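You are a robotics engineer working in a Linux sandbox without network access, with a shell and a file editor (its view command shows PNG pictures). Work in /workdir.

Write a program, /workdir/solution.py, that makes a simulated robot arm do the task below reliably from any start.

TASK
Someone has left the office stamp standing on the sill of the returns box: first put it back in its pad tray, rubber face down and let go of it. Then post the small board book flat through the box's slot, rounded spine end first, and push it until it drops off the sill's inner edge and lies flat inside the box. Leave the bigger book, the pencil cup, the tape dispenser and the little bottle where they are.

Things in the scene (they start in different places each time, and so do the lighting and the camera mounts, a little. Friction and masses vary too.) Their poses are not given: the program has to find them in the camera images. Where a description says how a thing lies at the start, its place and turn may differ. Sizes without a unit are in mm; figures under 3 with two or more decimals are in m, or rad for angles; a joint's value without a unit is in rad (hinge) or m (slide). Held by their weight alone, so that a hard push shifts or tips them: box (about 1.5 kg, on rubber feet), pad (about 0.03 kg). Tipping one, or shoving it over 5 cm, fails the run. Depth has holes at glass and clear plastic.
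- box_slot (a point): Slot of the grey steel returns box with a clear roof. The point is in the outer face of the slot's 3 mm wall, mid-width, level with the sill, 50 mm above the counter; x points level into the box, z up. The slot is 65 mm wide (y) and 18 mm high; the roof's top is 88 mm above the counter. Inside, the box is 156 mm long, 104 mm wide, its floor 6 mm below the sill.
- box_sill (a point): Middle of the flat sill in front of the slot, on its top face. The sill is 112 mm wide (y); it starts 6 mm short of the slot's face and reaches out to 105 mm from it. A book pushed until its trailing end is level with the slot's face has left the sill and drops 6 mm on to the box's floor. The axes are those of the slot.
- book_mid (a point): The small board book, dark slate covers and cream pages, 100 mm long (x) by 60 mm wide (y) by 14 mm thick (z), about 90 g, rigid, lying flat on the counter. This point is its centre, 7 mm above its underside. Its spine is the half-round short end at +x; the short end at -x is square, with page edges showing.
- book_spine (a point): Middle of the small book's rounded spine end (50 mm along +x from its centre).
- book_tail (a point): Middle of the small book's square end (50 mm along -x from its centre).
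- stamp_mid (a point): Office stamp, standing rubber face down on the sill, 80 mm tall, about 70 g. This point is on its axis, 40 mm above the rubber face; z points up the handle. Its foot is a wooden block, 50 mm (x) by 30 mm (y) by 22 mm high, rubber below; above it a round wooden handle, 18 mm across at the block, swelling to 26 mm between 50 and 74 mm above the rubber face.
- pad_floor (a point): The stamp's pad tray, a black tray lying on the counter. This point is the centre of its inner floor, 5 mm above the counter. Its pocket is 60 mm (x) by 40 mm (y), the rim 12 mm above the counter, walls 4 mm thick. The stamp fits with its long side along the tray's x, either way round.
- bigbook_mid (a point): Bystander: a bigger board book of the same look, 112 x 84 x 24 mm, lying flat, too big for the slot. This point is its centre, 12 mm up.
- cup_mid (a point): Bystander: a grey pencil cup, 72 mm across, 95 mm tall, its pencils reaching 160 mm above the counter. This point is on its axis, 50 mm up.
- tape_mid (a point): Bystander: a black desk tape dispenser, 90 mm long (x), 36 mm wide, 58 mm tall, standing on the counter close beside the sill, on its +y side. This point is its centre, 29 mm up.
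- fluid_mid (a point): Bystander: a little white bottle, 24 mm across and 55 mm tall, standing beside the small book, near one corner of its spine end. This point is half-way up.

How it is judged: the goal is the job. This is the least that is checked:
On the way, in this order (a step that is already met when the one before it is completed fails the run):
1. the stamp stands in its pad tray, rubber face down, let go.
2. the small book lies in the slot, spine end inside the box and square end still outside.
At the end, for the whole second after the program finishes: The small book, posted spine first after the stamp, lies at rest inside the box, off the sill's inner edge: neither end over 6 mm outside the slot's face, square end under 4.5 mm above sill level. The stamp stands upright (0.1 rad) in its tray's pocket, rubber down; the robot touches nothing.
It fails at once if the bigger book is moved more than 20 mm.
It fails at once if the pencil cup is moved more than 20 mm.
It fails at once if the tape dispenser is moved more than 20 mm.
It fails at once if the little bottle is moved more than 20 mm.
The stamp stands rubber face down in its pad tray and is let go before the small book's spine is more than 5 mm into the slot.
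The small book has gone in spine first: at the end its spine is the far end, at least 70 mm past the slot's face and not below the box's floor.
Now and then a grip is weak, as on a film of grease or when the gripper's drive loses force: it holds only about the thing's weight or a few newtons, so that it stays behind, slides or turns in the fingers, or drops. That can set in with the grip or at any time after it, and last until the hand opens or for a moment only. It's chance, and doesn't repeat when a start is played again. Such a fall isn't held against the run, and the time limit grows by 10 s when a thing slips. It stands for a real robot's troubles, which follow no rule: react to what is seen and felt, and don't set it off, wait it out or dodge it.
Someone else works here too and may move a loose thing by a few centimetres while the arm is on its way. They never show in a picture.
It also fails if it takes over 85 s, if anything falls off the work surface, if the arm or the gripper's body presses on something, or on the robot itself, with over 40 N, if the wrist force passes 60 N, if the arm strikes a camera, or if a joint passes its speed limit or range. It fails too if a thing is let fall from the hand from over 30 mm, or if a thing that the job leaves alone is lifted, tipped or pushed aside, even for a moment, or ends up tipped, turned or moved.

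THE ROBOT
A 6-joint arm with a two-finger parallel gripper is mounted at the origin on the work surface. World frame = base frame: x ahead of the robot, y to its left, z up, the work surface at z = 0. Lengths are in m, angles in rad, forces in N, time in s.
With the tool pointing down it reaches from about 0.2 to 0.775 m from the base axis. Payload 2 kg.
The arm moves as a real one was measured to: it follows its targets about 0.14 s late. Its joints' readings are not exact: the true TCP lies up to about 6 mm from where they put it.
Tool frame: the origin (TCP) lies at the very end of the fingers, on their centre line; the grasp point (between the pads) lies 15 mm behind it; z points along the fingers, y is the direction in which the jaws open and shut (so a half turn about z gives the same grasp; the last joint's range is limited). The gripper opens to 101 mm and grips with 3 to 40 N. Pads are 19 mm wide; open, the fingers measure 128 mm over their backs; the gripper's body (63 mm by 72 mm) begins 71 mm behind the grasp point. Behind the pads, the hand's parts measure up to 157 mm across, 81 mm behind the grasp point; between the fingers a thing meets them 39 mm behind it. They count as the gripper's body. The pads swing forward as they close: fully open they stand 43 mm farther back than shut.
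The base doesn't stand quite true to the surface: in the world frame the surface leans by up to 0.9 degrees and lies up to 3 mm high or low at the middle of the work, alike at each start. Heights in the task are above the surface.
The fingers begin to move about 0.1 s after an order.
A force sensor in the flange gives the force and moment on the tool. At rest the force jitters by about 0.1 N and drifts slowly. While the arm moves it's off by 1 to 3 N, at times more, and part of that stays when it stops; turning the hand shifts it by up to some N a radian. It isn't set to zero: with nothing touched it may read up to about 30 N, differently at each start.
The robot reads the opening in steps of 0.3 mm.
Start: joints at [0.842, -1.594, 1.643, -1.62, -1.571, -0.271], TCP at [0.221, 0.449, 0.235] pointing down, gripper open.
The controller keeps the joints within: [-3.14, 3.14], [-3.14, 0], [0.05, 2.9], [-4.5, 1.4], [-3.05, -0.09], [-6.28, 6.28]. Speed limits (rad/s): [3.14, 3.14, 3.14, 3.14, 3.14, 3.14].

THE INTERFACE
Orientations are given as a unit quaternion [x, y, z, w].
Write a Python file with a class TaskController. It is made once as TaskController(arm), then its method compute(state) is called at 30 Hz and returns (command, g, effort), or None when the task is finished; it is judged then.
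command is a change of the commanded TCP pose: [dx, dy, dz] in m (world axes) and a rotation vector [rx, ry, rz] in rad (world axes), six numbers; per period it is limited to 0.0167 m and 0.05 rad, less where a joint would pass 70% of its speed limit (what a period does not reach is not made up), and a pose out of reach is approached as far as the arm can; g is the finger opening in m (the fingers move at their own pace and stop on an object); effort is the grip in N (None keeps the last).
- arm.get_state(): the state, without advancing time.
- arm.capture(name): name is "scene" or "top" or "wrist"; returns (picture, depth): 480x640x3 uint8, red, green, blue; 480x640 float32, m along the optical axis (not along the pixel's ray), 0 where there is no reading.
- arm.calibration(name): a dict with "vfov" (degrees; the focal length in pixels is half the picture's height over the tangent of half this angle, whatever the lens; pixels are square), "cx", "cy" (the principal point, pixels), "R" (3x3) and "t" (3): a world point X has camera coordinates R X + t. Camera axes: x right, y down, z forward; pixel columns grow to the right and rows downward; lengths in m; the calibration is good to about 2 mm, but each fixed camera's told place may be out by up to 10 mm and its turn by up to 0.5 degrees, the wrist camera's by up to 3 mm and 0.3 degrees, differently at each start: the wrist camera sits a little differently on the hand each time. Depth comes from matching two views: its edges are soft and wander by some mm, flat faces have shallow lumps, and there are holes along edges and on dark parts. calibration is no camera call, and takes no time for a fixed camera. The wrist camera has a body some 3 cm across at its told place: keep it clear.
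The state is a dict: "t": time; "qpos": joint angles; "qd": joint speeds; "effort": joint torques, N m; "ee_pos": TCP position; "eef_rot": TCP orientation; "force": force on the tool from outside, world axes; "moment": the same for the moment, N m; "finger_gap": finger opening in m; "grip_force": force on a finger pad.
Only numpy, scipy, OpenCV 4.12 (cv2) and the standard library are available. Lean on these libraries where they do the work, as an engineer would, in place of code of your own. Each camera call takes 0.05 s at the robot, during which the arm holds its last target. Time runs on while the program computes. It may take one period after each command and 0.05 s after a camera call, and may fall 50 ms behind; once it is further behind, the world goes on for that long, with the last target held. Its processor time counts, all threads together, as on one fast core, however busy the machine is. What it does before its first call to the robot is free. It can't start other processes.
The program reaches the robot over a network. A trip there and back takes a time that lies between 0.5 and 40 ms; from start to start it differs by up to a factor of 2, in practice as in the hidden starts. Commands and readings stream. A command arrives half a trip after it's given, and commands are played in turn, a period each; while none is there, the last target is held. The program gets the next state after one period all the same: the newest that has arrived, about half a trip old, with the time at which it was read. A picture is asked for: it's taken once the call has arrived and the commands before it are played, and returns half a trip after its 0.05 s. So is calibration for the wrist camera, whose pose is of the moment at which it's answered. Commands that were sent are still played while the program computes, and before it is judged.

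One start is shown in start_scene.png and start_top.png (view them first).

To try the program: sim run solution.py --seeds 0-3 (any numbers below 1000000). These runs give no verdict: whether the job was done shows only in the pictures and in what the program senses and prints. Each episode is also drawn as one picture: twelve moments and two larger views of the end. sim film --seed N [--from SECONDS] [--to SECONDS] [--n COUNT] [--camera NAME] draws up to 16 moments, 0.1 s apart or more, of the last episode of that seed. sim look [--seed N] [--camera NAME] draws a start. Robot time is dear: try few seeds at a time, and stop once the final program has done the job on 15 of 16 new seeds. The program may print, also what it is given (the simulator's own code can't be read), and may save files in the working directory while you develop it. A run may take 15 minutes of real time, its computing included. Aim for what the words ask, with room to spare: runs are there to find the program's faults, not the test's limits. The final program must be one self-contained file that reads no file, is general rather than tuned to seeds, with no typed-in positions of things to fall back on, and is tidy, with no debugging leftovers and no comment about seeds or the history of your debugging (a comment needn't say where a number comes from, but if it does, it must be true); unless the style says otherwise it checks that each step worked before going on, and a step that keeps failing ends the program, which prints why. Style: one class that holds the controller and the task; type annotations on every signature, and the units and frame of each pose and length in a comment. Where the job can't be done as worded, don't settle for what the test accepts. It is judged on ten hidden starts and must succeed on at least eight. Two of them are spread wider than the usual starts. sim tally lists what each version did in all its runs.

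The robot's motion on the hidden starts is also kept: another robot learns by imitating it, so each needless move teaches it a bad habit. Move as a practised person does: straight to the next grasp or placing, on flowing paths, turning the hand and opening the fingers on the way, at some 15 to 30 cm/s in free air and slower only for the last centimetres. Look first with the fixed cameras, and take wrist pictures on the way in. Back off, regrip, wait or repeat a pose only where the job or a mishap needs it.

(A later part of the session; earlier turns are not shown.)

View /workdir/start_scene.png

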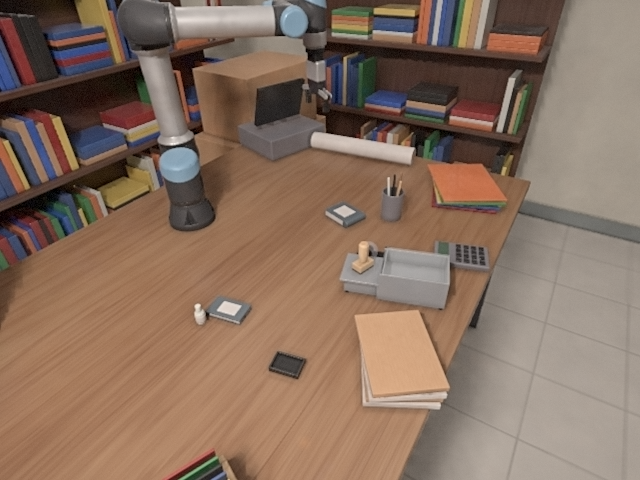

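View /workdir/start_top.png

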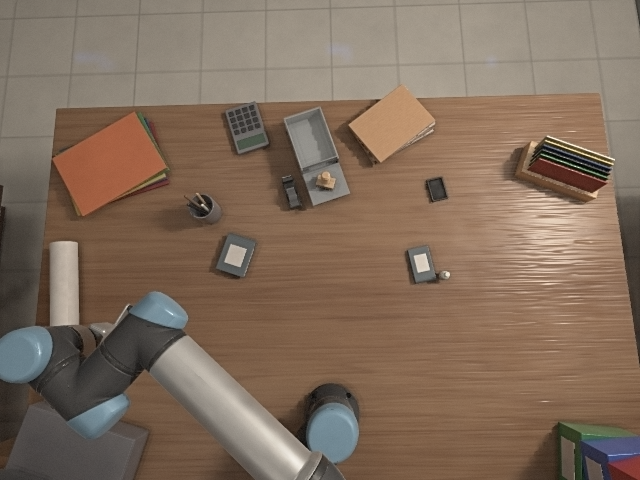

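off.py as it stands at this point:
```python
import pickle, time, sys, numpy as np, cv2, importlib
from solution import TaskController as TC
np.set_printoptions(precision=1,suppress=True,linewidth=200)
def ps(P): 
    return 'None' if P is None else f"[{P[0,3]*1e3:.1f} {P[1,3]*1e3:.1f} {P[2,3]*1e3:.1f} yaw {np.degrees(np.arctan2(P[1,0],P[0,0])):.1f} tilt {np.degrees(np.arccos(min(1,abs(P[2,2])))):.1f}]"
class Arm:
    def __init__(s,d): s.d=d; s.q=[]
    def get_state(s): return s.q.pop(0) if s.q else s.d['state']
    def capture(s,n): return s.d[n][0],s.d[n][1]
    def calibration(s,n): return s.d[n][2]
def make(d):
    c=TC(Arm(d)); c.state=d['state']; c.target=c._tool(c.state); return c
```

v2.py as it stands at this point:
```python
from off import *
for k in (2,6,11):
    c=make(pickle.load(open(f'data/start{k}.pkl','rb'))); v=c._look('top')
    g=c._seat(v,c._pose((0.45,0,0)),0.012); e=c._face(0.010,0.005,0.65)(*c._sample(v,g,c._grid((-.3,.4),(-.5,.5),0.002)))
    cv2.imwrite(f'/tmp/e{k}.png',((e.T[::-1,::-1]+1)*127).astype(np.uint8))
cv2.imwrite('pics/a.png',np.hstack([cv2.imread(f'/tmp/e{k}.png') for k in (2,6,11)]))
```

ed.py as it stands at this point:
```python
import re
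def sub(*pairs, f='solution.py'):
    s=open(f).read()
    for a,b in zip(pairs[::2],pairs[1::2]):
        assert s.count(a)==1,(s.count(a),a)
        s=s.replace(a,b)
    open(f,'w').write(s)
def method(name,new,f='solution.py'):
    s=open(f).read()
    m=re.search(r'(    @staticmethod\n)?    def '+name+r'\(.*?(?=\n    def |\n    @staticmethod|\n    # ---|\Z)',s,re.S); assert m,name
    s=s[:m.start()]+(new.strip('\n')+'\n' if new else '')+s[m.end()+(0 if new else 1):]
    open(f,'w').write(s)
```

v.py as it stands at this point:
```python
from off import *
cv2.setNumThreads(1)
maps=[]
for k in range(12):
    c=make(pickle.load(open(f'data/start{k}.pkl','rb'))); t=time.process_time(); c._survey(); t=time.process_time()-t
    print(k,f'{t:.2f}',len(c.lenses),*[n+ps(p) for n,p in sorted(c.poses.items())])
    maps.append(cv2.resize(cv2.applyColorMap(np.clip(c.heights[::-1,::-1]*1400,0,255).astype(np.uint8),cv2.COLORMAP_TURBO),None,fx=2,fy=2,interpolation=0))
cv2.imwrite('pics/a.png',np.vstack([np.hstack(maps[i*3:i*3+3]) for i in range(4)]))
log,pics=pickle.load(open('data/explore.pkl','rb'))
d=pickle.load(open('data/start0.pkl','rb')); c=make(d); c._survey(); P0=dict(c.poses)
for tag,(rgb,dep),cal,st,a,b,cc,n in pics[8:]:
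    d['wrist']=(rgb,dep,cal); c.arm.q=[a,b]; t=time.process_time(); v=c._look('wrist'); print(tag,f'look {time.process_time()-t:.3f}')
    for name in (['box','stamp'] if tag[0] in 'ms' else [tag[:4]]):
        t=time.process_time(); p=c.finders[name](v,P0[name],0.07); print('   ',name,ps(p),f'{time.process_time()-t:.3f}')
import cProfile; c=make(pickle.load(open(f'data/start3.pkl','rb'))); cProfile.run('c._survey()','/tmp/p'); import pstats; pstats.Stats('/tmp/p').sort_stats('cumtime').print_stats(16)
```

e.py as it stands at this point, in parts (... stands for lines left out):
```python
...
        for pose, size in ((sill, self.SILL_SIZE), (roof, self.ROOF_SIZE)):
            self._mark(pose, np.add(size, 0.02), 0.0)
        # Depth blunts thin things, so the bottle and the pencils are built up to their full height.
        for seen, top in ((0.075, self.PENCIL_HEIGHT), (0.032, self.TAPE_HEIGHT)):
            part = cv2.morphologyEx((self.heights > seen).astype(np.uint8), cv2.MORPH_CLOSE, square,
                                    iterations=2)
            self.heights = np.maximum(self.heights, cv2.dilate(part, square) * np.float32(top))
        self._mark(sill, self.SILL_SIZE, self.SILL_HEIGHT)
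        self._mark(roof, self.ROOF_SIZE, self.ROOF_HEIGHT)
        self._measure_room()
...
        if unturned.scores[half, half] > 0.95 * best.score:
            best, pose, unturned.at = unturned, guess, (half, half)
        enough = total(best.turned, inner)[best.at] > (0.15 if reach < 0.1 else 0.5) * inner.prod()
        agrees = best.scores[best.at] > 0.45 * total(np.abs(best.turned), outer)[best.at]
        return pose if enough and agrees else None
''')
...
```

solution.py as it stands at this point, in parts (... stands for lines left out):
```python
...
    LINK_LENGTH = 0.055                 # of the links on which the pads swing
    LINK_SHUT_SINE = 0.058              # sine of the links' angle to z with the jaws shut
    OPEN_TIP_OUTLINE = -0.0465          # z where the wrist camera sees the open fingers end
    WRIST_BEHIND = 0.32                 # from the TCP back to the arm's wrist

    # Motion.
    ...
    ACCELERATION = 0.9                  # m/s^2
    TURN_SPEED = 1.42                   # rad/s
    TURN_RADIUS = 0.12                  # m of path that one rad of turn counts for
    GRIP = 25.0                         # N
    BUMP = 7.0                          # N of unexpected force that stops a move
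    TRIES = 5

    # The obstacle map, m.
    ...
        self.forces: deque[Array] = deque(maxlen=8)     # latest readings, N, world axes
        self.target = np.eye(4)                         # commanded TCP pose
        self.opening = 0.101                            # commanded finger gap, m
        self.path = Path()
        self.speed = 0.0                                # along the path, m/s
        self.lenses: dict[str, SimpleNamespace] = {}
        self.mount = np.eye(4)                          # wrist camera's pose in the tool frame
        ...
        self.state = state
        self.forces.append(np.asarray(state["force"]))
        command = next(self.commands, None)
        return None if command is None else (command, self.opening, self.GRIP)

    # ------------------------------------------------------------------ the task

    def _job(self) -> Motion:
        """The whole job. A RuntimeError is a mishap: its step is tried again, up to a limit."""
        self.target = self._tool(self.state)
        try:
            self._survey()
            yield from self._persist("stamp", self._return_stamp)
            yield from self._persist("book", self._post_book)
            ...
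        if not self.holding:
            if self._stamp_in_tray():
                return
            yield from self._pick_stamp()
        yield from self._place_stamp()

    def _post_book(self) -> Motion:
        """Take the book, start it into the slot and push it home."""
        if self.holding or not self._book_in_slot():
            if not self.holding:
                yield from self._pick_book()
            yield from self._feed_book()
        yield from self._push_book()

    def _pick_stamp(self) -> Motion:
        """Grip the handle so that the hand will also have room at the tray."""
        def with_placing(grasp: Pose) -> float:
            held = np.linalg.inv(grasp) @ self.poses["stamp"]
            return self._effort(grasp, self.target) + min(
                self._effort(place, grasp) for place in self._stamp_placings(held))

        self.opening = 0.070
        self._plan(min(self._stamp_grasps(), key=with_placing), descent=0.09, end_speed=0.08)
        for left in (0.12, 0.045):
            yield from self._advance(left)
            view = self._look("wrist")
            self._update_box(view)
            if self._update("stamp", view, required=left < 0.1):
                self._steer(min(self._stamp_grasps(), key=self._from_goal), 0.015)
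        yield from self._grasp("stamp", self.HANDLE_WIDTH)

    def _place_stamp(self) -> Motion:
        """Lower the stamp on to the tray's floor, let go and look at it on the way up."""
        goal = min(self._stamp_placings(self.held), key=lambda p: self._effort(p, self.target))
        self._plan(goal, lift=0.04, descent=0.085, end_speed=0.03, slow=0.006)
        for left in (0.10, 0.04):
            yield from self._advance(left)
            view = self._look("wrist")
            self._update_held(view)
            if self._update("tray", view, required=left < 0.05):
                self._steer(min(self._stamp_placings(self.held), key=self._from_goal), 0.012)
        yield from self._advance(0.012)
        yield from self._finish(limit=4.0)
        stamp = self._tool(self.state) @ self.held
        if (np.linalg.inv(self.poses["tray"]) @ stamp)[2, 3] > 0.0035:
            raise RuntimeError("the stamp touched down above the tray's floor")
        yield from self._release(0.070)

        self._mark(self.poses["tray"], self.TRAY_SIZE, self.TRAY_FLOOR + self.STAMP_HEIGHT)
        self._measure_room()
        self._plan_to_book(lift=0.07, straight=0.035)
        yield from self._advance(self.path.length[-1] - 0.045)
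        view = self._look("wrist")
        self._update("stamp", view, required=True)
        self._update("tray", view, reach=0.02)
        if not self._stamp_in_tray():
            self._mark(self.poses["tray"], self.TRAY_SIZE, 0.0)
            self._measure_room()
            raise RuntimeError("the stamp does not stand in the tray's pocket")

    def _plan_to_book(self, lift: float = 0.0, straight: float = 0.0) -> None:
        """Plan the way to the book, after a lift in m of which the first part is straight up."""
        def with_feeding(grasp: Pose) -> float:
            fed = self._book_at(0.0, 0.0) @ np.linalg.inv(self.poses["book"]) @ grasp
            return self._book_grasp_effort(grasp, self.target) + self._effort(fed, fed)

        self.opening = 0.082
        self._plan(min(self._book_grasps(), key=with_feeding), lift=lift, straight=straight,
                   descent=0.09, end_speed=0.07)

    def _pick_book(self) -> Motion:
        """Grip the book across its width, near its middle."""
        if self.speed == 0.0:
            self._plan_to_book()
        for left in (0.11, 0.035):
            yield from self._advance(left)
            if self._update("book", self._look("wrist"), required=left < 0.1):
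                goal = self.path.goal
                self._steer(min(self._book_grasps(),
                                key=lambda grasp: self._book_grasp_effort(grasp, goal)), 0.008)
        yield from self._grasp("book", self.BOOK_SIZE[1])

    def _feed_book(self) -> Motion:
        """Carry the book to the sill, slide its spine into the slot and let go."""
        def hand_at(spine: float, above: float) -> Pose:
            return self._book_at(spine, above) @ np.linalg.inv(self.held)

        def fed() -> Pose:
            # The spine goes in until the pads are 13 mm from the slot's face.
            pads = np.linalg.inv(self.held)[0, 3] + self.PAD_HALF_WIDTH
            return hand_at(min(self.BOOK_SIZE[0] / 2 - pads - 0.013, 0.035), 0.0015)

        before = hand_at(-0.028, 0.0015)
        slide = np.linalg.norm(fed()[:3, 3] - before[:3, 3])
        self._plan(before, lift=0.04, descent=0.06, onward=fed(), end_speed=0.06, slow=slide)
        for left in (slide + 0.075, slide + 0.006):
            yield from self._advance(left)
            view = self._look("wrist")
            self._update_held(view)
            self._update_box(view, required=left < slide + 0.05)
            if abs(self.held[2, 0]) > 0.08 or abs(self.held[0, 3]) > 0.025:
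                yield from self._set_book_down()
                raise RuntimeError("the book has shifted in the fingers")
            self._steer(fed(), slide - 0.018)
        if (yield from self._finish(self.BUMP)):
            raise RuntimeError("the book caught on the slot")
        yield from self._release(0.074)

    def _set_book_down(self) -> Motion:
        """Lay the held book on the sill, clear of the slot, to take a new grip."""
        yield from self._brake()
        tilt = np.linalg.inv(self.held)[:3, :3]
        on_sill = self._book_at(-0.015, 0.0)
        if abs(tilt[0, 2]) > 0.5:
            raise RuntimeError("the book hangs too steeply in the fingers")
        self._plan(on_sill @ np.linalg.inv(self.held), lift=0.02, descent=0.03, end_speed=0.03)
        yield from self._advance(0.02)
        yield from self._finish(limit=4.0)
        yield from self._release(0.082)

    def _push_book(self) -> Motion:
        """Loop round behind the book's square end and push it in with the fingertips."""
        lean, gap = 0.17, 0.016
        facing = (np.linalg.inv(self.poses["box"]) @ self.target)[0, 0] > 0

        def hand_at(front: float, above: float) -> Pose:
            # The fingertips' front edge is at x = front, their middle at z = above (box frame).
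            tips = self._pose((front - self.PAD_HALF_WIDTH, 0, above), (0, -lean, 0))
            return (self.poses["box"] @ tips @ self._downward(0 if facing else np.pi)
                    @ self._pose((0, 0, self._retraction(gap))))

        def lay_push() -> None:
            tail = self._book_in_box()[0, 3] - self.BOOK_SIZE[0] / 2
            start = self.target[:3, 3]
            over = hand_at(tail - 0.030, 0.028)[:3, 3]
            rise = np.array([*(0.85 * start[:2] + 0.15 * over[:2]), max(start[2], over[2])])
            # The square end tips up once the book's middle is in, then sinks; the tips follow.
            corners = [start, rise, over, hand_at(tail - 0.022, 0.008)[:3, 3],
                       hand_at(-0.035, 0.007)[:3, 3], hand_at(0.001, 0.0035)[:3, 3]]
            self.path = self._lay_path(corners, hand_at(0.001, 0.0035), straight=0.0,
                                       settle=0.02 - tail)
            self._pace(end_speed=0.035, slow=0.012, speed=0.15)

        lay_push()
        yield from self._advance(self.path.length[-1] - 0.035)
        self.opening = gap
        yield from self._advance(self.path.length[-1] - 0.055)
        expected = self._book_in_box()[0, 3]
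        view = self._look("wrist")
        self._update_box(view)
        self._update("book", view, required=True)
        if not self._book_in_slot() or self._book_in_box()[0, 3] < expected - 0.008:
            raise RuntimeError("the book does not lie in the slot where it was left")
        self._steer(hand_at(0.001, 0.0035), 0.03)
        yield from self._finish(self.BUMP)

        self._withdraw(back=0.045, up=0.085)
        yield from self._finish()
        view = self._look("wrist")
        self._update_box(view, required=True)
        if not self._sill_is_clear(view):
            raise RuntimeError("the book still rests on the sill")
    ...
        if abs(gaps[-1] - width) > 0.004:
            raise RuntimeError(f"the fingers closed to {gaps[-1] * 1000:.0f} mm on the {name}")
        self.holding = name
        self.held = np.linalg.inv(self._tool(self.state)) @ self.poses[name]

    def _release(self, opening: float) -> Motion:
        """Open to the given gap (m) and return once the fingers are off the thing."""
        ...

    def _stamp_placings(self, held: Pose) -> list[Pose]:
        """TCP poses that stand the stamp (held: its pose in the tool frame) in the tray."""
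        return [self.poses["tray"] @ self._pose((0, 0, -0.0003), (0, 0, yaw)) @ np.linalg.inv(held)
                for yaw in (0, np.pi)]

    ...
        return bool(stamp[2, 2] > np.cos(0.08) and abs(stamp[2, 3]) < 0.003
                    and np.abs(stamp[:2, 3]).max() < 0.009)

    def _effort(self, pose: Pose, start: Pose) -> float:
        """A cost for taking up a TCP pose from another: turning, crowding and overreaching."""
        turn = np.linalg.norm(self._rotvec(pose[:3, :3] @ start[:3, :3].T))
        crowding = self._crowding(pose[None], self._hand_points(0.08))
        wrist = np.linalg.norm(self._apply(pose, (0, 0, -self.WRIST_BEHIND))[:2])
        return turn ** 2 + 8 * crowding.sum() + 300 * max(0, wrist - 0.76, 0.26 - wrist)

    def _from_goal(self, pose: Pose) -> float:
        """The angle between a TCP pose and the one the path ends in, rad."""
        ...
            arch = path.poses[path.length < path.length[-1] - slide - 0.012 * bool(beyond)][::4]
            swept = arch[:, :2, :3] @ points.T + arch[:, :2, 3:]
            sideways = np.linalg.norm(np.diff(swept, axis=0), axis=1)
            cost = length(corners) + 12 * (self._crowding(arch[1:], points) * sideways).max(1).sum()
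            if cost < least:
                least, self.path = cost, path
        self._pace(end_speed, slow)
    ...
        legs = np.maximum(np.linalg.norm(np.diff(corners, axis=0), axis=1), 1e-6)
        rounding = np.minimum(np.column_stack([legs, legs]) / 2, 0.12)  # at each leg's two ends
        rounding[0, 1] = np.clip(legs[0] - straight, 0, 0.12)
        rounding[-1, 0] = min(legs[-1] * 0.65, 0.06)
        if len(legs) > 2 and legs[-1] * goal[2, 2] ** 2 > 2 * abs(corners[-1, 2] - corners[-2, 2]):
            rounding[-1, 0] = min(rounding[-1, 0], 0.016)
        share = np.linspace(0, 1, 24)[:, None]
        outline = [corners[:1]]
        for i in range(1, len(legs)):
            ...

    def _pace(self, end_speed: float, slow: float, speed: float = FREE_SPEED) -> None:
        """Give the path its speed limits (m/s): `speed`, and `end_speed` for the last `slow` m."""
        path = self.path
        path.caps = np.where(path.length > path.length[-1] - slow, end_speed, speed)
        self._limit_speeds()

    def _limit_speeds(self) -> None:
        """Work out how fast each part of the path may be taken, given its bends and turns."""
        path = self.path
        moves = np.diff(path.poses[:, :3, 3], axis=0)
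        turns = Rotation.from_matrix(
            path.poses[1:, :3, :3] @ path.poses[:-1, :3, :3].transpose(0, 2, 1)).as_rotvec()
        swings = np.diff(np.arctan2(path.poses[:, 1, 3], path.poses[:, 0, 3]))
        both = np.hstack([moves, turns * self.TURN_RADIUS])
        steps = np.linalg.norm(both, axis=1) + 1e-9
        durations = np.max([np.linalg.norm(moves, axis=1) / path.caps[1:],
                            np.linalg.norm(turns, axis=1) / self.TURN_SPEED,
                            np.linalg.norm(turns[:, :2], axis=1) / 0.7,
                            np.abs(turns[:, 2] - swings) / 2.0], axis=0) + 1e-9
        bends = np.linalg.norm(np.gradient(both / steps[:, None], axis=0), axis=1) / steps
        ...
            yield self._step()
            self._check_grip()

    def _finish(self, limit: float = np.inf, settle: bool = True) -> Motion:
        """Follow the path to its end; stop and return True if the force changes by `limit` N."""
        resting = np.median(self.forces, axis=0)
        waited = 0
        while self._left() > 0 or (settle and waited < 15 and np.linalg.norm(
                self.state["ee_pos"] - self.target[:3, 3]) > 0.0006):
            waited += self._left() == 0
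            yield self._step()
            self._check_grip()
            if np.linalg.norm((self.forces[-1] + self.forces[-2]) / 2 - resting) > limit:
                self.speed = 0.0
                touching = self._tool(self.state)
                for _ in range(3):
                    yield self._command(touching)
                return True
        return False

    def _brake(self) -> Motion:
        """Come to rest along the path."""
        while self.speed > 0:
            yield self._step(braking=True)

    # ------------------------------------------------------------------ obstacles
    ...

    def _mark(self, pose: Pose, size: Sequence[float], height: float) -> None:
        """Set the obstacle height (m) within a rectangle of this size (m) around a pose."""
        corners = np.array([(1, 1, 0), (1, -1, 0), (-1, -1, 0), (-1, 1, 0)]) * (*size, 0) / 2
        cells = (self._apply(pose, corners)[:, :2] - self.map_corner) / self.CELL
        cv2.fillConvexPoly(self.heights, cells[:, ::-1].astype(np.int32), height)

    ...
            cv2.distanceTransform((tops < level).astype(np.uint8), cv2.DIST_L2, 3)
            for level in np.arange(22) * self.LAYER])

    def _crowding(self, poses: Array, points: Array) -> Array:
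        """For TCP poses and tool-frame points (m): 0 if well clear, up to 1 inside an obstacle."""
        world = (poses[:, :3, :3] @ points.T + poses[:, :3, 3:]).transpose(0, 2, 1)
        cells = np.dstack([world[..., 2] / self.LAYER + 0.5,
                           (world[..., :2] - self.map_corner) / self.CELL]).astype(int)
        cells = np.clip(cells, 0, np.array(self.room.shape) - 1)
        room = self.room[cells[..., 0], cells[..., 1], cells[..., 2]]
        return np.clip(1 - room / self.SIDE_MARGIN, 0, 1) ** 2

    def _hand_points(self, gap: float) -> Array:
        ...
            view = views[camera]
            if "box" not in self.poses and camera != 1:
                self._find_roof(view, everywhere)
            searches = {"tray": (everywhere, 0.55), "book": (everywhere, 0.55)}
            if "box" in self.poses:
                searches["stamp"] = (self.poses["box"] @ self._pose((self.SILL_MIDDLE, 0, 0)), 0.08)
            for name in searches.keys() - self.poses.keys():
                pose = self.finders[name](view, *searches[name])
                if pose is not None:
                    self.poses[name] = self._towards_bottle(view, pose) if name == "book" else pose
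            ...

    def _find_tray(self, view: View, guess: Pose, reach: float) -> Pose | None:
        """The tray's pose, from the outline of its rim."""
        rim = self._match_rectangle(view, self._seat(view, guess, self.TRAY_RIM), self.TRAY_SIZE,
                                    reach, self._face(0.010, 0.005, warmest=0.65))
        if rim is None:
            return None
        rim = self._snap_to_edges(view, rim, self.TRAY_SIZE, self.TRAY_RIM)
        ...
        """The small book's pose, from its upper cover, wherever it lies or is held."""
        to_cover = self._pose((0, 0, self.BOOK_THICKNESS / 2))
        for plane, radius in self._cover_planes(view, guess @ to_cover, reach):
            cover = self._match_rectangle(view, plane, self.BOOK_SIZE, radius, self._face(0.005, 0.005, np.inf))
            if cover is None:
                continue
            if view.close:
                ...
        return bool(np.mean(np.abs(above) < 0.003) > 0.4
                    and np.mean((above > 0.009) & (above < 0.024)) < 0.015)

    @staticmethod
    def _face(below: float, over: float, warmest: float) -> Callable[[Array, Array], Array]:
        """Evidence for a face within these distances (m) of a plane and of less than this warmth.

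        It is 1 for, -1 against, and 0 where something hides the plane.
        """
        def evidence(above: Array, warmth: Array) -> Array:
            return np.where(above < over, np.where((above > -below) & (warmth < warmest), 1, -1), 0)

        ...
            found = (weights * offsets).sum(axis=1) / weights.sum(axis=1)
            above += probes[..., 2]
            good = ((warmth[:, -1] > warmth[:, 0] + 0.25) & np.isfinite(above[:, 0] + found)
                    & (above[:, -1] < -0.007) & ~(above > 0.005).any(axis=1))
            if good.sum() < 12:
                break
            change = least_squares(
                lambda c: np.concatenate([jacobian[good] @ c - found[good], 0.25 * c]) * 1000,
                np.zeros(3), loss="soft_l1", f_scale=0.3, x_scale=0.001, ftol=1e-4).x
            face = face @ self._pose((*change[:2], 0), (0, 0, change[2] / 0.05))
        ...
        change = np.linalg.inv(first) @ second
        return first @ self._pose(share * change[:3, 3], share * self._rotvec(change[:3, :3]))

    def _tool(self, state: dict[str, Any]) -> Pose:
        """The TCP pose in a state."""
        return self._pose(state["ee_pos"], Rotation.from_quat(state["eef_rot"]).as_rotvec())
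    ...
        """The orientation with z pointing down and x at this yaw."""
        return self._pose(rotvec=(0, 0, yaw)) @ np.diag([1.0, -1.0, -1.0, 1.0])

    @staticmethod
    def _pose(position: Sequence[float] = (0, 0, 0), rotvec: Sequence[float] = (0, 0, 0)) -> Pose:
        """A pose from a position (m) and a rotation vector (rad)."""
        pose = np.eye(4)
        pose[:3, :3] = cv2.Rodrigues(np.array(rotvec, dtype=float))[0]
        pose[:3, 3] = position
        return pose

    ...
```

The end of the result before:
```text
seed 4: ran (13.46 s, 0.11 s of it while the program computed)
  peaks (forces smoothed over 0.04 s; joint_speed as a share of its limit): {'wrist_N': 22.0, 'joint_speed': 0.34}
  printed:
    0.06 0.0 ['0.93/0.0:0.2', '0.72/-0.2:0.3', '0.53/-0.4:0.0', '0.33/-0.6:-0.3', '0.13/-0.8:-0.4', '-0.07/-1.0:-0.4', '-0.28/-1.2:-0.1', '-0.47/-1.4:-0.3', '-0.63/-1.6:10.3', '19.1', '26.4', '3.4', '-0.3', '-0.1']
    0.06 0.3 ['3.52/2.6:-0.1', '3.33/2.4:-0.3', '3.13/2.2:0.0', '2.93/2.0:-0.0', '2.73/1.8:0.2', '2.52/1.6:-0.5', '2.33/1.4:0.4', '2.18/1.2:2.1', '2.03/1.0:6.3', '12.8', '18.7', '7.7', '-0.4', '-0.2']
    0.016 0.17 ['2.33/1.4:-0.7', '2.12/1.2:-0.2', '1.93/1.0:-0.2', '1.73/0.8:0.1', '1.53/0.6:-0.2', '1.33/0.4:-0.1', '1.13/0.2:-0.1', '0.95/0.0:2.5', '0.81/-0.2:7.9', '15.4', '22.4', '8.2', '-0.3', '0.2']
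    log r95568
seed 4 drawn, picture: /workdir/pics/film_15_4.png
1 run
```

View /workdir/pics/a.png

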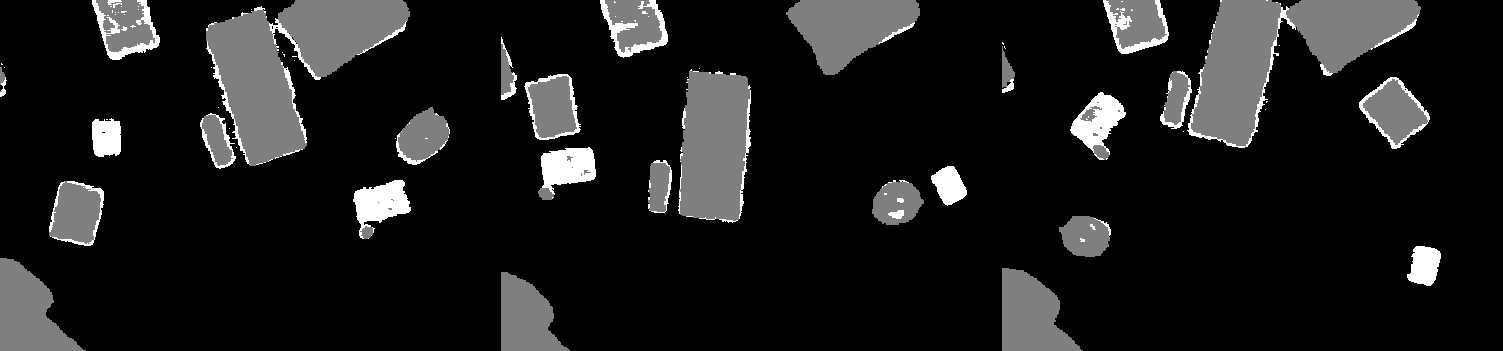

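```bash
cd /workdir; cat > v2.py <<'E'
from off import *
import solution, sys
def tr(frame,ev,arg):
    if frame.f_code.co_name!='_match_rectangle': return None
    def loc(f,e,a):
        if e=='return':
            L=f.f_locals; b=L['best']; print('  ',L['size'],'score %.2f'%(b.scores[b.at]/L['outer'].prod()),'known %.2f'%(L['total'](np.abs(b.turned),L['outer'])[b.at]/L['outer'].prod()),'inner %.2f'%(L['total'](b.turned,L['inner'])[b.at]/L['inner'].prod()),ps(L['pose']),a is not None)
        return loc
    return loc
if __name__=='__main__':
  for k in range(12):
    c=make(pickle.load(open(f'data/start{k}.pkl','rb'))); v=c._look('top'); print(k)
    sys.settrace(tr); c._find_tray(v,c._pose((0.45,0,0)),0.55); c._find_book(v,c._pose((0.45,0,0)),0.55); sys.settrace(None)
E
python3 v2.py
```

```text
0
   (0.068, 0.048) score 0.60 known 1.00 inner 0.97 [626.3 -351.3 12.0 yaw -42.8 tilt 0.0] True
   (0.1, 0.06) score 0.63 known 0.99 inner 0.78 [522.9 392.7 14.0 yaw -3.0 tilt 0.0] True
1
   (0.068, 0.048) score 0.67 known 1.00 inner 0.96 [563.7 330.9 12.0 yaw -27.5 tilt 0.0] True
   (0.1, 0.06) score 0.73 known 1.00 inner 0.83 [357.0 302.7 14.0 yaw -9.2 tilt 0.0] True
2
   (0.068, 0.048) score 0.44 known 1.00 inner 0.97 [573.5 289.4 12.0 yaw 9.2 tilt 0.0] False
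   (0.1, 0.06) score 0.71 known 1.00 inner 0.80 [447.2 -260.0 14.0 yaw -76.4 tilt 0.0] True
3
   (0.068, 0.048) score 0.61 known 1.00 inner 1.00 [446.0 -378.0 12.0 yaw 0.0 tilt 0.0] True
   (0.1, 0.06) score 0.73 known 0.99 inner 0.87 [594.4 311.6 14.0 yaw -39.7 tilt 0.0] True
4
   (0.068, 0.048) score 0.63 known 1.00 inner 0.94 [318.0 -386.0 12.0 yaw 0.0 tilt 0.0] True
   (0.1, 0.06) score 0.76 known 1.00 inner 0.85 [340.7 318.1 14.0 yaw 45.8 tilt 0.0] True
5
   (0.068, 0.048) score 0.73 known 1.00 inner 0.95 [488.0 318.2 12.0 yaw -18.3 tilt 0.0] True
   (0.1, 0.06) score 0.76 known 1.00 inner 0.87 [571.1 -212.7 14.0 yaw 18.3 tilt 0.0] True
6
   (0.068, 0.048) score 0.63 known 1.00 inner 0.98 [480.6 -396.7 12.0 yaw 27.5 tilt 0.0] True
   (0.1, 0.06) score 0.79 known 1.00 inner 0.89 [519.3 366.2 14.0 yaw 91.7 tilt 0.0] True
7
   (0.068, 0.048) score 0.62 known 1.00 inner 0.98 [489.3 322.0 12.0 yaw -18.3 tilt 0.0] True
   (0.1, 0.06) score 0.67 known 1.00 inner 0.76 [470.0 -248.0 14.0 yaw 0.0 tilt 0.0] True
8
   (0.068, 0.048) score 0.58 known 1.00 inner 0.99 [399.4 -381.5 12.0 yaw -18.3 tilt 0.0] True
   (0.1, 0.06) score 0.72 known 0.99 inner 0.84 [554.0 336.0 14.0 yaw 0.0 tilt 0.0] True
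9
   (0.068, 0.048) score 0.55 known 1.00 inner 1.00 [364.8 240.5 12.0 yaw -36.7 tilt 0.0] True
   (0.1, 0.06) score 0.79 known 1.00 inner 0.89 [639.5 -245.1 14.0 yaw 48.9 tilt 0.0] True
10
   (0.068, 0.048) score 0.39 known 0.99 inner 0.97 [362.0 314.0 12.0 yaw 0.0 tilt 0.0] False
   (0.1, 0.06) score 0.63 known 1.00 inner 0.77 [647.7 183.8 14.0 yaw 82.5 tilt 0.0] True
11
   (0.068, 0.048) score 0.51 known 1.00 inner 1.00 [318.4 -346.2 12.0 yaw -18.3 tilt 0.0] True
   (0.1, 0.06) score 0.63 known 0.98 inner 0.77 [614.4 310.6 14.0 yaw -39.7 tilt 0.0] True
```

```bash
cd /workdir; cat > e.py <<'E'
from ed import *
method('_pick_stamp','''
    def _pick_stamp(self) -> Motion:
        """Grip the handle so that the hand has room at the tray and little turning to do."""
        def whole_effort(grasp: Pose) -> float:
            held = np.linalg.inv(grasp) @ self.poses["stamp"]
            return self._effort(grasp, self.target) + min(
                self._effort(place, grasp) + self._angle(book, place) ** 2
                for place in self._stamp_placings(held))

        book = self._book_grasp()
        self.opening, self.grip = 0.070, self.STAMP_GRIP
        self._plan(min(self._stamp_grasps(), key=whole_effort), descent=0.09, end_speed=0.08)
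        for left in (0.11, 0.035):
            yield from self._advance(left)
            view = self._look("wrist")
            self._update_box(view)
            if self._update("stamp", view, required=left < 0.1):
                self._steer(self._nearest(self._stamp_grasps()), done_by=0.010)
        yield from self._grasp("stamp", self.HANDLE_WIDTH)
''')
method('_place_stamp','''
    def _place_stamp(self) -> Motion:
        """Lower the stamp on to the tray's floor, let go and look at it on the way up."""
        goal = min(self._stamp_placings(self.held), key=lambda pose: self._effort(pose, self.target))
        self._plan(goal, lift=0.04, descent=0.085, end_speed=0.04, slow=0.012)
        for left in (0.09, 0.035):
            yield from self._advance(left)
            view = self._look("wrist")
            self._update_held(view)
            if self._update("tray", view, required=left < 0.05):
                self._steer(self._nearest(self._stamp_placings(self.held)), done_by=0.012)
        yield from self._advance(0.012)
        yield from self._finish(self.TOUCH)
        if (np.linalg.inv(self.poses["tray"]) @ self.target @ self.held)[2, 3] > 0.005:
            raise RuntimeError("the stamp touched down above the tray's floor")
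        yield from self._release(0.070)

        self._mark(self.poses["tray"], self.TRAY_SIZE, self.TRAY_FLOOR + self.STAMP_HEIGHT)
        self._measure_room()
        self._plan_to_book(lift=0.07, straight=0.035)
        yield from self._advance(self._left() - 0.04)
        view = self._look("wrist")
        self._update("tray", view, reach=0.02)
        if not (self._update("stamp", view) and self._stamp_in_tray()):
            self._mark(self.poses["tray"], self.TRAY_SIZE, 0.0)
            self._measure_room()
            raise RuntimeError("the stamp does not stand in the tray's pocket")
''')
method('_plan_to_book','''
    def _plan_to_book(self, lift: float = 0.0, straight: float = 0.0) -> None:
        """Plan the way to the book, after a lift of which the first part is straight up (m)."""
        grasp = self._book_grasp()
        cramped = self._crowding(grasp[None], self._hand_points(0.084), 0.008).any()
        self.opening, self.grip = 0.074 if cramped else 0.084, self.BOOK_GRIP
        self._plan(grasp, lift=lift, straight=straight, descent=0.09, end_speed=0.07)
''')
method('_pick_book','''
    def _pick_book(self) -> Motion:
        """Grip the book across its width, near its middle."""
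        if self.speed == 0.0:  # otherwise the hand is already on its way from the tray
            self._plan_to_book()
        for left in (0.10, 0.025):
            yield from self._advance(left)
            if self._update("book", self._look("wrist"), required=left < 0.1):
                self._steer(self._book_grasp(), done_by=0.005)
        yield from self._grasp("book", self.BOOK_SIZE[1])
''')
method('_feed_book','''
    def _feed_book(self) -> Motion:
        """Carry the book to the sill, slide its spine into the slot and let go."""
        def hand_at(spine: float) -> Pose:
            # The spine is at this x in the box frame, the underside 1.5 mm above the sill.
            book = self._pose((spine - self.BOOK_SIZE[0] / 2, 0, 0.0015 + self.BOOK_THICKNESS / 2))
            return self.poses["box"] @ book @ np.linalg.inv(self.held)

        def tips() -> Array:
            # The fingertips' two edges in the book frame, m.
            return self._apply(np.linalg.inv(self.held), self._hand_points(self.BOOK_SIZE[1])[[0, 8]])

        def fed() -> Pose:
            return hand_at(min(self.BOOK_SIZE[0] / 2 - tips()[:, 0].max() - 0.012, 0.035))

        before = hand_at(-0.028)
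        slide = np.linalg.norm(fed()[:3, 3] - before[:3, 3])
        self._plan(before, lift=0.04, descent=0.06, onward=fed(), end_speed=0.07, slow=slide)
        for left in (slide + 0.06, slide + 0.004):
            yield from self._advance(left)
            view = self._look("wrist")
            self._update_held(view)
            self._update_box(view, required=left < slide + 0.05)
            if not (self.held[0, 0] > 0 and -0.1 < self._lean_on_book() < 0.5
                    and tips()[:, 0].max() < 0.025 and tips()[:, 2].min() > -self.BOOK_THICKNESS / 2):
                yield from self._set_book_down()
                raise RuntimeError("the book has shifted in the fingers")
            self._steer(fed(), done_by=slide - 0.018)
        if (yield from self._finish(self.BUMP)):
            raise RuntimeError("the book caught on the slot")
        yield from self._release(0.074)
''')
method('_set_book_down','''
    def _set_book_down(self) -> Motion:
        """Lay the held book on the sill, clear of the slot, to take a new grip."""
        yield from self._brake()
        lean = np.clip(self._lean_on_book(), -0.4, 0.7)
        hand = self._pose(rotvec=(0, -lean, 0)) @ self._downward(0)  # in the box frame
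        outline = self._apply(hand, np.vstack([self._held_points(),
                                               self._hand_points(self.BOOK_SIZE[1])]))
        hand[:3, 3] = (-0.068 - (hand @ self.held)[0, 3], 0, 0.002 - outline[:, 2].min())
        self._plan(self.poses["box"] @ hand, lift=0.01, descent=0.02, end_speed=0.02)
        yield from self._finish(self.TOUCH)
        yield from self._release(0.084)

    def _lean_on_book(self) -> float:
        """How far the hand leans back from the held book's normal, away from the camera, rad."""
        return np.arctan2(self.held[0, 2], -self.held[2, 2]) * -1
''')
method('_push_book','''
    def _push_book(self) -> Motion:
        """Loop round behind the book's square end and push it in with the fingertips."""
        gap = 0.016

        def hand_at(front: float, above: float) -> Pose:
            # The fingertips' front edge is at x = front, their middle at z = above (box frame).
            return self.poses["box"] @ self._leaning((front - self.PAD_HALF_WIDTH, 0, above),
                                                     self.LEAN, gap)

        tail = self._book_in_box()[0, 3] - self.BOOK_SIZE[0] / 2
        if np.linalg.norm(self.target[:3, 3] - self.poses["book"][:3, 3]) > 0.05:
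            self._plan(hand_at(tail + 0.03, 0.035), descent=0.04)
            yield from self._finish(settle=False)
        start, over = self.target[:3, 3], hand_at(tail - 0.028, 0.026)[:3, 3]
        rise = np.array([*(0.85 * start[:2] + 0.15 * over[:2]), max(start[2], over[2])])
        # The square end tips up once the book's middle is in, then sinks; the tips follow it.
        stroke = [hand_at(tail - 0.022, 0.008), hand_at(-0.035, 0.007), hand_at(0.001, 0.0035)]
        self.path = self._lay_path([start, rise, over, *(pose[:3, 3] for pose in stroke)],
                                   stroke[-1], straight=0.0, settle=0.02 - tail)
        self._pace(end_speed=0.04, slow=0.010, speed=0.16)
        whole = self._left()
        yield from self._advance(whole - 0.025)
        self.opening = gap
        yield from self._advance(whole - 0.06)
        view = self._look("wrist")
        self._update_box(view)
        self._update("book", view, required=True)
        if not self._book_in_slot() or self._book_in_box()[0, 3] < tail + 0.04:
            raise RuntimeError("the book does not lie in the slot where it was left")
        self._steer(hand_at(0.001, 0.0035), done_by=0.03)
        yield from self._finish(self.BUMP)

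        self._withdraw(back=0.04, up=0.08)
        yield from self._finish()
        view = self._look("wrist")
        self._update_box(view, required=True)
        if not self._sill_is_clear(view):
            raise RuntimeError("the book still rests on the sill")
''')
method('_book_grasps','''
    def _book_grasp(self) -> Pose:
        """The TCP pose that grips the book with the camera over its spine, where it sees the slot.

        The middle is best, where the book's weight cannot turn it; another place or lean is taken
        if a neighbour is in the way.
        """
        grasps = []
        for along, lean in product((0, -0.01, -0.02, 0.01), (self.LEAN, 0, 2 * self.LEAN)):
            tips = 0.0025 + self.PAD_HALF_WIDTH * np.sin(lean) - self.BOOK_THICKNESS / 2
            grasp = self.poses["book"] @ self._leaning((along, 0, tips), lean, self.BOOK_SIZE[1])
            unusual = (along / 0.012) ** 2 + ((lean - self.LEAN) / self.LEAN) ** 2
            grasps.append((unusual + self._effort(grasp, grasp), grasp))
        return min(grasps, key=lambda option: option[0])[1]

    def _leaning(self, tips: Sequence[float], lean: float, gap: float) -> Pose:
        """The TCP pose with the fingertips at a point (m), the hand leaning back towards -x (rad)."""
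        return (self._pose(tips, (0, -lean, 0)) @ self._downward(0)
                @ self._pose((0, 0, self._retraction(gap))))
''')
method('_book_grasp_effort','')
method('_book_at','')
method('_effort','''
    def _effort(self, pose: Pose, start: Pose) -> float:
        """A cost for taking up a TCP pose from another: turning, crowding and overreaching."""
        crowding = self._crowding(pose[None], self._hand_points(0.075), 0.02).sum()
        wrist = np.linalg.norm(self._apply(pose, (0, 0, -self.WRIST_BEHIND))[:2])
        return self._angle(pose, start) ** 2 + 10 * crowding + 300 * max(0, wrist - 0.78, 0.26 - wrist)
''')
method('_from_goal','''
    def _nearest(self, poses: Sequence[Pose]) -> Pose:
        """Of these TCP poses, the one turned least from the pose the path ends in."""
        return min(poses, key=lambda pose: self._angle(pose, self.path.goal))
''')
method('_finish','''
    def _finish(self, limit: float = np.inf, settle: bool = True) -> Motion:
        """Follow the path to its end; ease off and return True if the force changes by `limit` N."""
        resting = np.median(self.forces, axis=0)
        waited = 0
        while self._left() > 0 or (settle and waited < 30 and np.linalg.norm(
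                self.state["ee_pos"] - self.target[:3, 3]) > 0.0006):
            waited += self._left() == 0
            if waited == 15:  # a joint limit has cut the move short: make up the rest
                self.target = self._tool(self.state)
            yield self._step()
            self._check_grip()
            push = (self.forces[-1] + self.forces[-2]) / 2 - resting
            if np.linalg.norm(push) > limit:
                self.speed = 0.0
                eased = self._pose(0.001 * push / np.linalg.norm(push)) @ self._tool(self.state)
                for _ in range(4):
                    yield self._command(eased)
                return True
        return False
''')
sub('''    GRIP = 25.0                         # N
    BUMP = 7.0                          # N of unexpected force that stops a move
''','''    LEAN = 0.17                         # rad; lets the fingertips reach into the slot
    STAMP_GRIP = 12.0                   # N; a thing that is bumped slides before the arm suffers
    BOOK_GRIP = 16.0                    # N
    TOUCH = 4.5                         # N that end a setting down
    BUMP = 7.0                          # N of unexpected force that stop a move
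''','(command, self.opening, self.GRIP)','(command, self.opening, self.grip)',
'''        self.path = Path()
''','''        self.grip = self.STAMP_GRIP                     # commanded grip, N
        self.path = Path()
''','WRIST_BEHIND = 0.32 ','WRIST_BEHIND = 0.333',
'return np.arctan2(self.held[0, 2], -self.held[2, 2]) * -1','return np.arctan2(self.held[0, 2], -self.held[2, 2])',
'self._pose((0, 0, -0.0003), (0, 0, yaw))','self._pose((0, 0, 0.0003), (0, 0, yaw))',
'''        self.held = np.linalg.inv(self._tool(self.state)) @ self.poses[name]
''','''        self.target = self._tool(self.state)
        self.held = np.linalg.inv(self.target) @ self.poses[name]
''',
'def _crowding(self, poses: Array, points: Array) -> Array:','def _crowding(self, poses: Array, points: Array, margin: float) -> Array:',
'"""For TCP poses and tool-frame points (m): 0 if well clear, up to 1 inside an obstacle."""','"""For TCP poses and tool-frame points: 0 if `margin` m clear, up to 1 in an obstacle."""',
'1 - room / self.SIDE_MARGIN','1 - room / margin',
'''            cost = length(corners) + 12 * (self._crowding(arch[1:], points) * sideways).max(1).sum()
''','''            crowding = self._crowding(arch[1:], points, self.SIDE_MARGIN)
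            cost = length(corners) + 12 * (crowding * sideways).max(axis=1).sum()
''',
'''        for seen, top in ((0.075, self.PENCIL_HEIGHT), (0.032, self.TAPE_HEIGHT)):
            part = cv2.morphologyEx((self.heights > seen).astype(np.uint8), cv2.MORPH_CLOSE, square,
                                    iterations=2)
            self.heights = np.maximum(self.heights, cv2.dilate(part, square) * np.float32(top))
''','''        cup = cv2.morphologyEx((self.heights > 0.075).astype(np.uint8), cv2.MORPH_CLOSE, square,
                               iterations=2)
        self.heights[self.heights > 0.032] = np.maximum(self.heights[self.heights > 0.032],
                                                        self.TAPE_HEIGHT)
        self.heights[cv2.dilate(cup, square) > 0] = self.PENCIL_HEIGHT
''',
'''        rounding[-1, 0] = min(legs[-1] * 0.65, 0.06)
        if len(legs) > 2 and legs[-1] * goal[2, 2] ** 2 > 2 * abs(corners[-1, 2] - corners[-2, 2]):
            rounding[-1, 0] = min(rounding[-1, 0], 0.016)
''','''        ends_level = abs(corners[-1, 2] - corners[-2, 2]) < legs[-1] / 2
        rounding[-1, 0] = min(legs[-1] * 0.65, 0.016 if ends_level else 0.06)
''',
'''                            np.linalg.norm(turns, axis=1) / self.TURN_SPEED,
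''','''                            np.linalg.norm(turns, axis=1) / self.TURN_SPEED / upright,
''','''        both = np.hstack([moves''','''        upright = path.poses[1:, 2, 2] ** 2  # a slanted hand needs more of the wrist's joints
        both = np.hstack([moves''',
'''        path = self.path
        here = np.interp(''','''        path = self.path
        if self._angle(goal, path.goal) > 0.8:
            raise RuntimeError("the hand would have to turn too far at the last moment")
        here = np.interp(''',
'''    def _tool(self, state''','''    def _angle(self, first: Pose, second: Pose) -> float:
        """The angle between two poses' orientations, rad."""
        return np.arccos(np.clip(((first[:3, :3] * second[:3, :3]).sum() - 1) / 2, -1, 1))

    def _tool(self, state''',
'agrees = best.scores[best.at] > 0.45 * total(np.abs(best.turned), outer)[best.at]','''known = total(np.abs(best.turned), outer)[best.at]
        agrees = best.scores[best.at] > (0.45 if view.close else 0.25) * known''',
'self.BOOK_SIZE, radius, self._face(0.005, 0.005, np.inf))','self.BOOK_SIZE, radius,\n                                          self._face(0.007, 0.005, np.inf))',
'''        rim = self._match_rectangle(view, self._seat(view, guess, self.TRAY_RIM), self.TRAY_SIZE,
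                                    reach, self._face(0.010, 0.005, warmest=0.65))
''','''        if "book" in self.poses:
            # The small book is about as high and as grey, so it is painted over as counter.
            corners = self._apply(self.poses["book"], self._corners(self.BOOK_SIZE))
            outline = self._project(view.lens, view.camera, corners)[0].astype(np.int32)
            view = View(**vars(view) | {"warmth": cv2.fillConvexPoly(view.warmth.copy(), outline, 1)})
        rim = self._match_rectangle(view, self._seat(view, guess, self.TRAY_RIM), self.TRAY_SIZE,
                                    reach, self._face(0.010, 0.007, warmest=0.65))
''',
'''        corners = np.array([(1, 1, 0), (1, -1, 0), (-1, -1, 0), (-1, 1, 0)]) * (*size, 0) / 2
        cells = (self._apply(pose, corners)[:, :2]''','''        cells = (self._apply(pose, self._corners(size))[:, :2]''',
'''    @staticmethod
    def _ease(''','''    @staticmethod
    def _corners(size: Sequence[float]) -> Array:
        """The corners of a rectangle of this size around the origin of the plane z = 0, m."""
        return np.array([(1, 1, 0), (1, -1, 0), (-1, -1, 0), (-1, 1, 0)]) * (*size, 0) / 2

    @staticmethod
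    def _ease(''',
'''searches = {"tray": (everywhere, 0.55), "book": (everywhere, 0.55)}''','''searches = {"book": (everywhere, 0.55), "tray": (everywhere, 0.55)}''',
'''            for name in searches.keys() - self.poses.keys():
''','''            for name in [name for name in searches if name not in self.poses]:
''',
'''                    & (above[:, -1] < -0.007) & ~(above > 0.005).any(axis=1))''','''                    & (above[:, -1] < -0.007) & ~(above > 0.005).any(axis=1))
            # The colour edge must be the face's own, not that of something beneath it.
            inside = np.clip(slopes.argmax(axis=1) - round(0.002 / span * 20), 0, None)
            good &= above[np.arange(len(above)), inside] > -0.005 - thickness''',
'found[good], 0.25 * c]','found[good], 0.5 * c]')
E
python3 e.py; OMP_NUM_THREADS=1 OPENBLAS_NUM_THREADS=1 python3 v.py | head -33; python3 -c "
from off import *
c=TC(None); c.held=np.linalg.inv(c._leaning((0,0,0),0.2,0.06)); print(c._lean_on_book(), c._hand_points(0.06)[[0,8]]*1e3)"
```

```text
0 0.33 2 book[522.0 392.0 7.0 yaw 180.0 tilt 0.0] box[541.5 0.7 50.0 yaw -21.4 tilt 0.0] stamp[490.4 18.8 48.6 yaw -60.2 tilt 0.0] tray[626.3 -351.3 5.0 yaw -42.8 tilt 0.0]
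1 0.27 2 book[355.9 302.7 7.0 yaw 167.8 tilt 0.0] box[546.5 76.2 50.0 yaw -15.3 tilt 0.0] stamp[481.8 95.2 48.8 yaw -98.3 tilt 0.0] tray[563.7 330.9 5.0 yaw -27.5 tilt 0.0]
2 0.29 2 book[447.2 -260.0 7.0 yaw 103.6 tilt 0.0] box[626.1 -19.6 50.0 yaw 18.3 tilt 0.0] stamp[568.9 -60.9 48.9 yaw 115.6 tilt 0.0] tray[573.5 289.4 5.0 yaw 9.2 tilt 0.0]
3 0.29 2 book[594.4 311.6 7.0 yaw 140.3 tilt 0.0] box[622.9 7.2 50.0 yaw 3.0 tilt 0.0] stamp[568.7 8.2 50.0 yaw 47.0 tilt 0.0] tray[446.0 -378.0 5.0 yaw 0.0 tilt 0.0]
4 0.27 2 book[340.7 318.1 7.0 yaw -134.2 tilt 0.0] box[509.7 49.8 50.0 yaw -18.3 tilt 0.0] stamp[461.3 62.7 49.1 yaw -102.1 tilt 0.0] tray[318.0 -386.0 5.0 yaw 0.0 tilt 0.0]
5 0.30 2 book[571.1 -212.7 7.0 yaw -161.7 tilt 0.0] box[638.2 105.4 50.0 yaw -9.2 tilt 0.0] stamp[588.7 109.5 47.7 yaw 18.2 tilt 0.0] tray[488.0 318.2 5.0 yaw -18.3 tilt 0.0]
6 0.35 2 book[517.7 366.4 7.0 yaw 94.5 tilt 0.0] box[517.5 76.2 50.0 yaw -6.1 tilt 0.0] stamp[456.4 59.7 49.6 yaw 70.1 tilt 0.0] tray[480.6 -396.7 5.0 yaw 27.5 tilt 0.0]
7 0.32 2 book[470.0 -248.0 7.0 yaw 180.0 tilt 0.0] box[511.2 121.8 50.0 yaw -9.2 tilt 0.0] stamp[460.0 140.0 47.6 yaw 50.9 tilt 0.0] tray[489.3 322.0 5.0 yaw -18.3 tilt 0.0]
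8 0.37 2 book[554.0 336.0 7.0 yaw 180.0 tilt 0.0] box[556.4 100.2 50.0 yaw 9.2 tilt 0.0] stamp[499.7 98.0 49.6 yaw 84.1 tilt 0.0] tray[399.4 -381.5 5.0 yaw -18.3 tilt 0.0]
9 0.27 2 book[636.9 -248.2 7.0 yaw -131.1 tilt 0.0] box[561.9 16.0 50.0 yaw 9.2 tilt 0.0] stamp[506.1 5.9 47.4 yaw -6.9 tilt 0.0] tray[364.8 240.5 5.0 yaw -36.7 tilt 0.0]
10 0.32 2 book[647.4 182.3 7.0 yaw 88.3 tilt 0.0] box[468.2 -113.5 50.0 yaw -18.3 tilt 0.0] stamp[408.4 -102.7 51.8 yaw 32.3 tilt 0.0] tray[362.0 314.0 5.0 yaw 0.0 tilt 0.0]
11 0.30 2 book[611.3 313.2 7.0 yaw 140.3 tilt 0.0] box[669.7 41.5 50.0 yaw -15.3 tilt 0.0] stamp[606.2 38.7 48.6 yaw 1.5 tilt 0.0] tray[318.4 -346.2 5.0 yaw -18.3 tilt 0.0]
mv1 look 0.013
    box [532.9 -3.0 46.6 yaw -19.4 tilt 1.1] 0.022
    stamp [479.9 17.8 47.3 yaw -65.1 tilt 1.1] 0.030
mv2 look 0.015
    box [533.0 -2.2 46.8 yaw -19.5 tilt 1.0] 0.026
    stamp [480.5 18.7 47.6 yaw -65.7 tilt 1.0] 0.031
stamp.22 look 0.014
    box [533.6 -1.4 47.3 yaw -19.6 tilt 0.9] 0.024
    stamp [480.8 19.4 47.9 yaw -64.8 tilt 0.9] 0.034
stamp.15 look 0.014
    box [533.7 -1.5 47.3 yaw -19.7 tilt 0.9] 0.023
    stamp [481.1 19.4 48.0 yaw -64.7 tilt 0.9] 0.031
stamprev.17 look 0.013
    box [535.3 -3.8 47.4 yaw -19.6 tilt 1.3] 0.023
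    stamp [482.1 17.1 48.0 yaw -65.8 tilt 1.3] 0.031
book.16 look 0.014
    book [511.5 390.9 -1.1 yaw 176.9 tilt 1.5] 0.032
book.06 look 0.013
    book [511.2 391.9 -0.9 yaw 176.9 tilt 1.5] 0.032
tray.11 look 0.013
    tray [622.1 -350.6 6.2 yaw -40.1 tilt 0.6] 0.032
0.2 [[-10.  -30.  -11.1]
 [ 10.  -30.  -11.1]]
```

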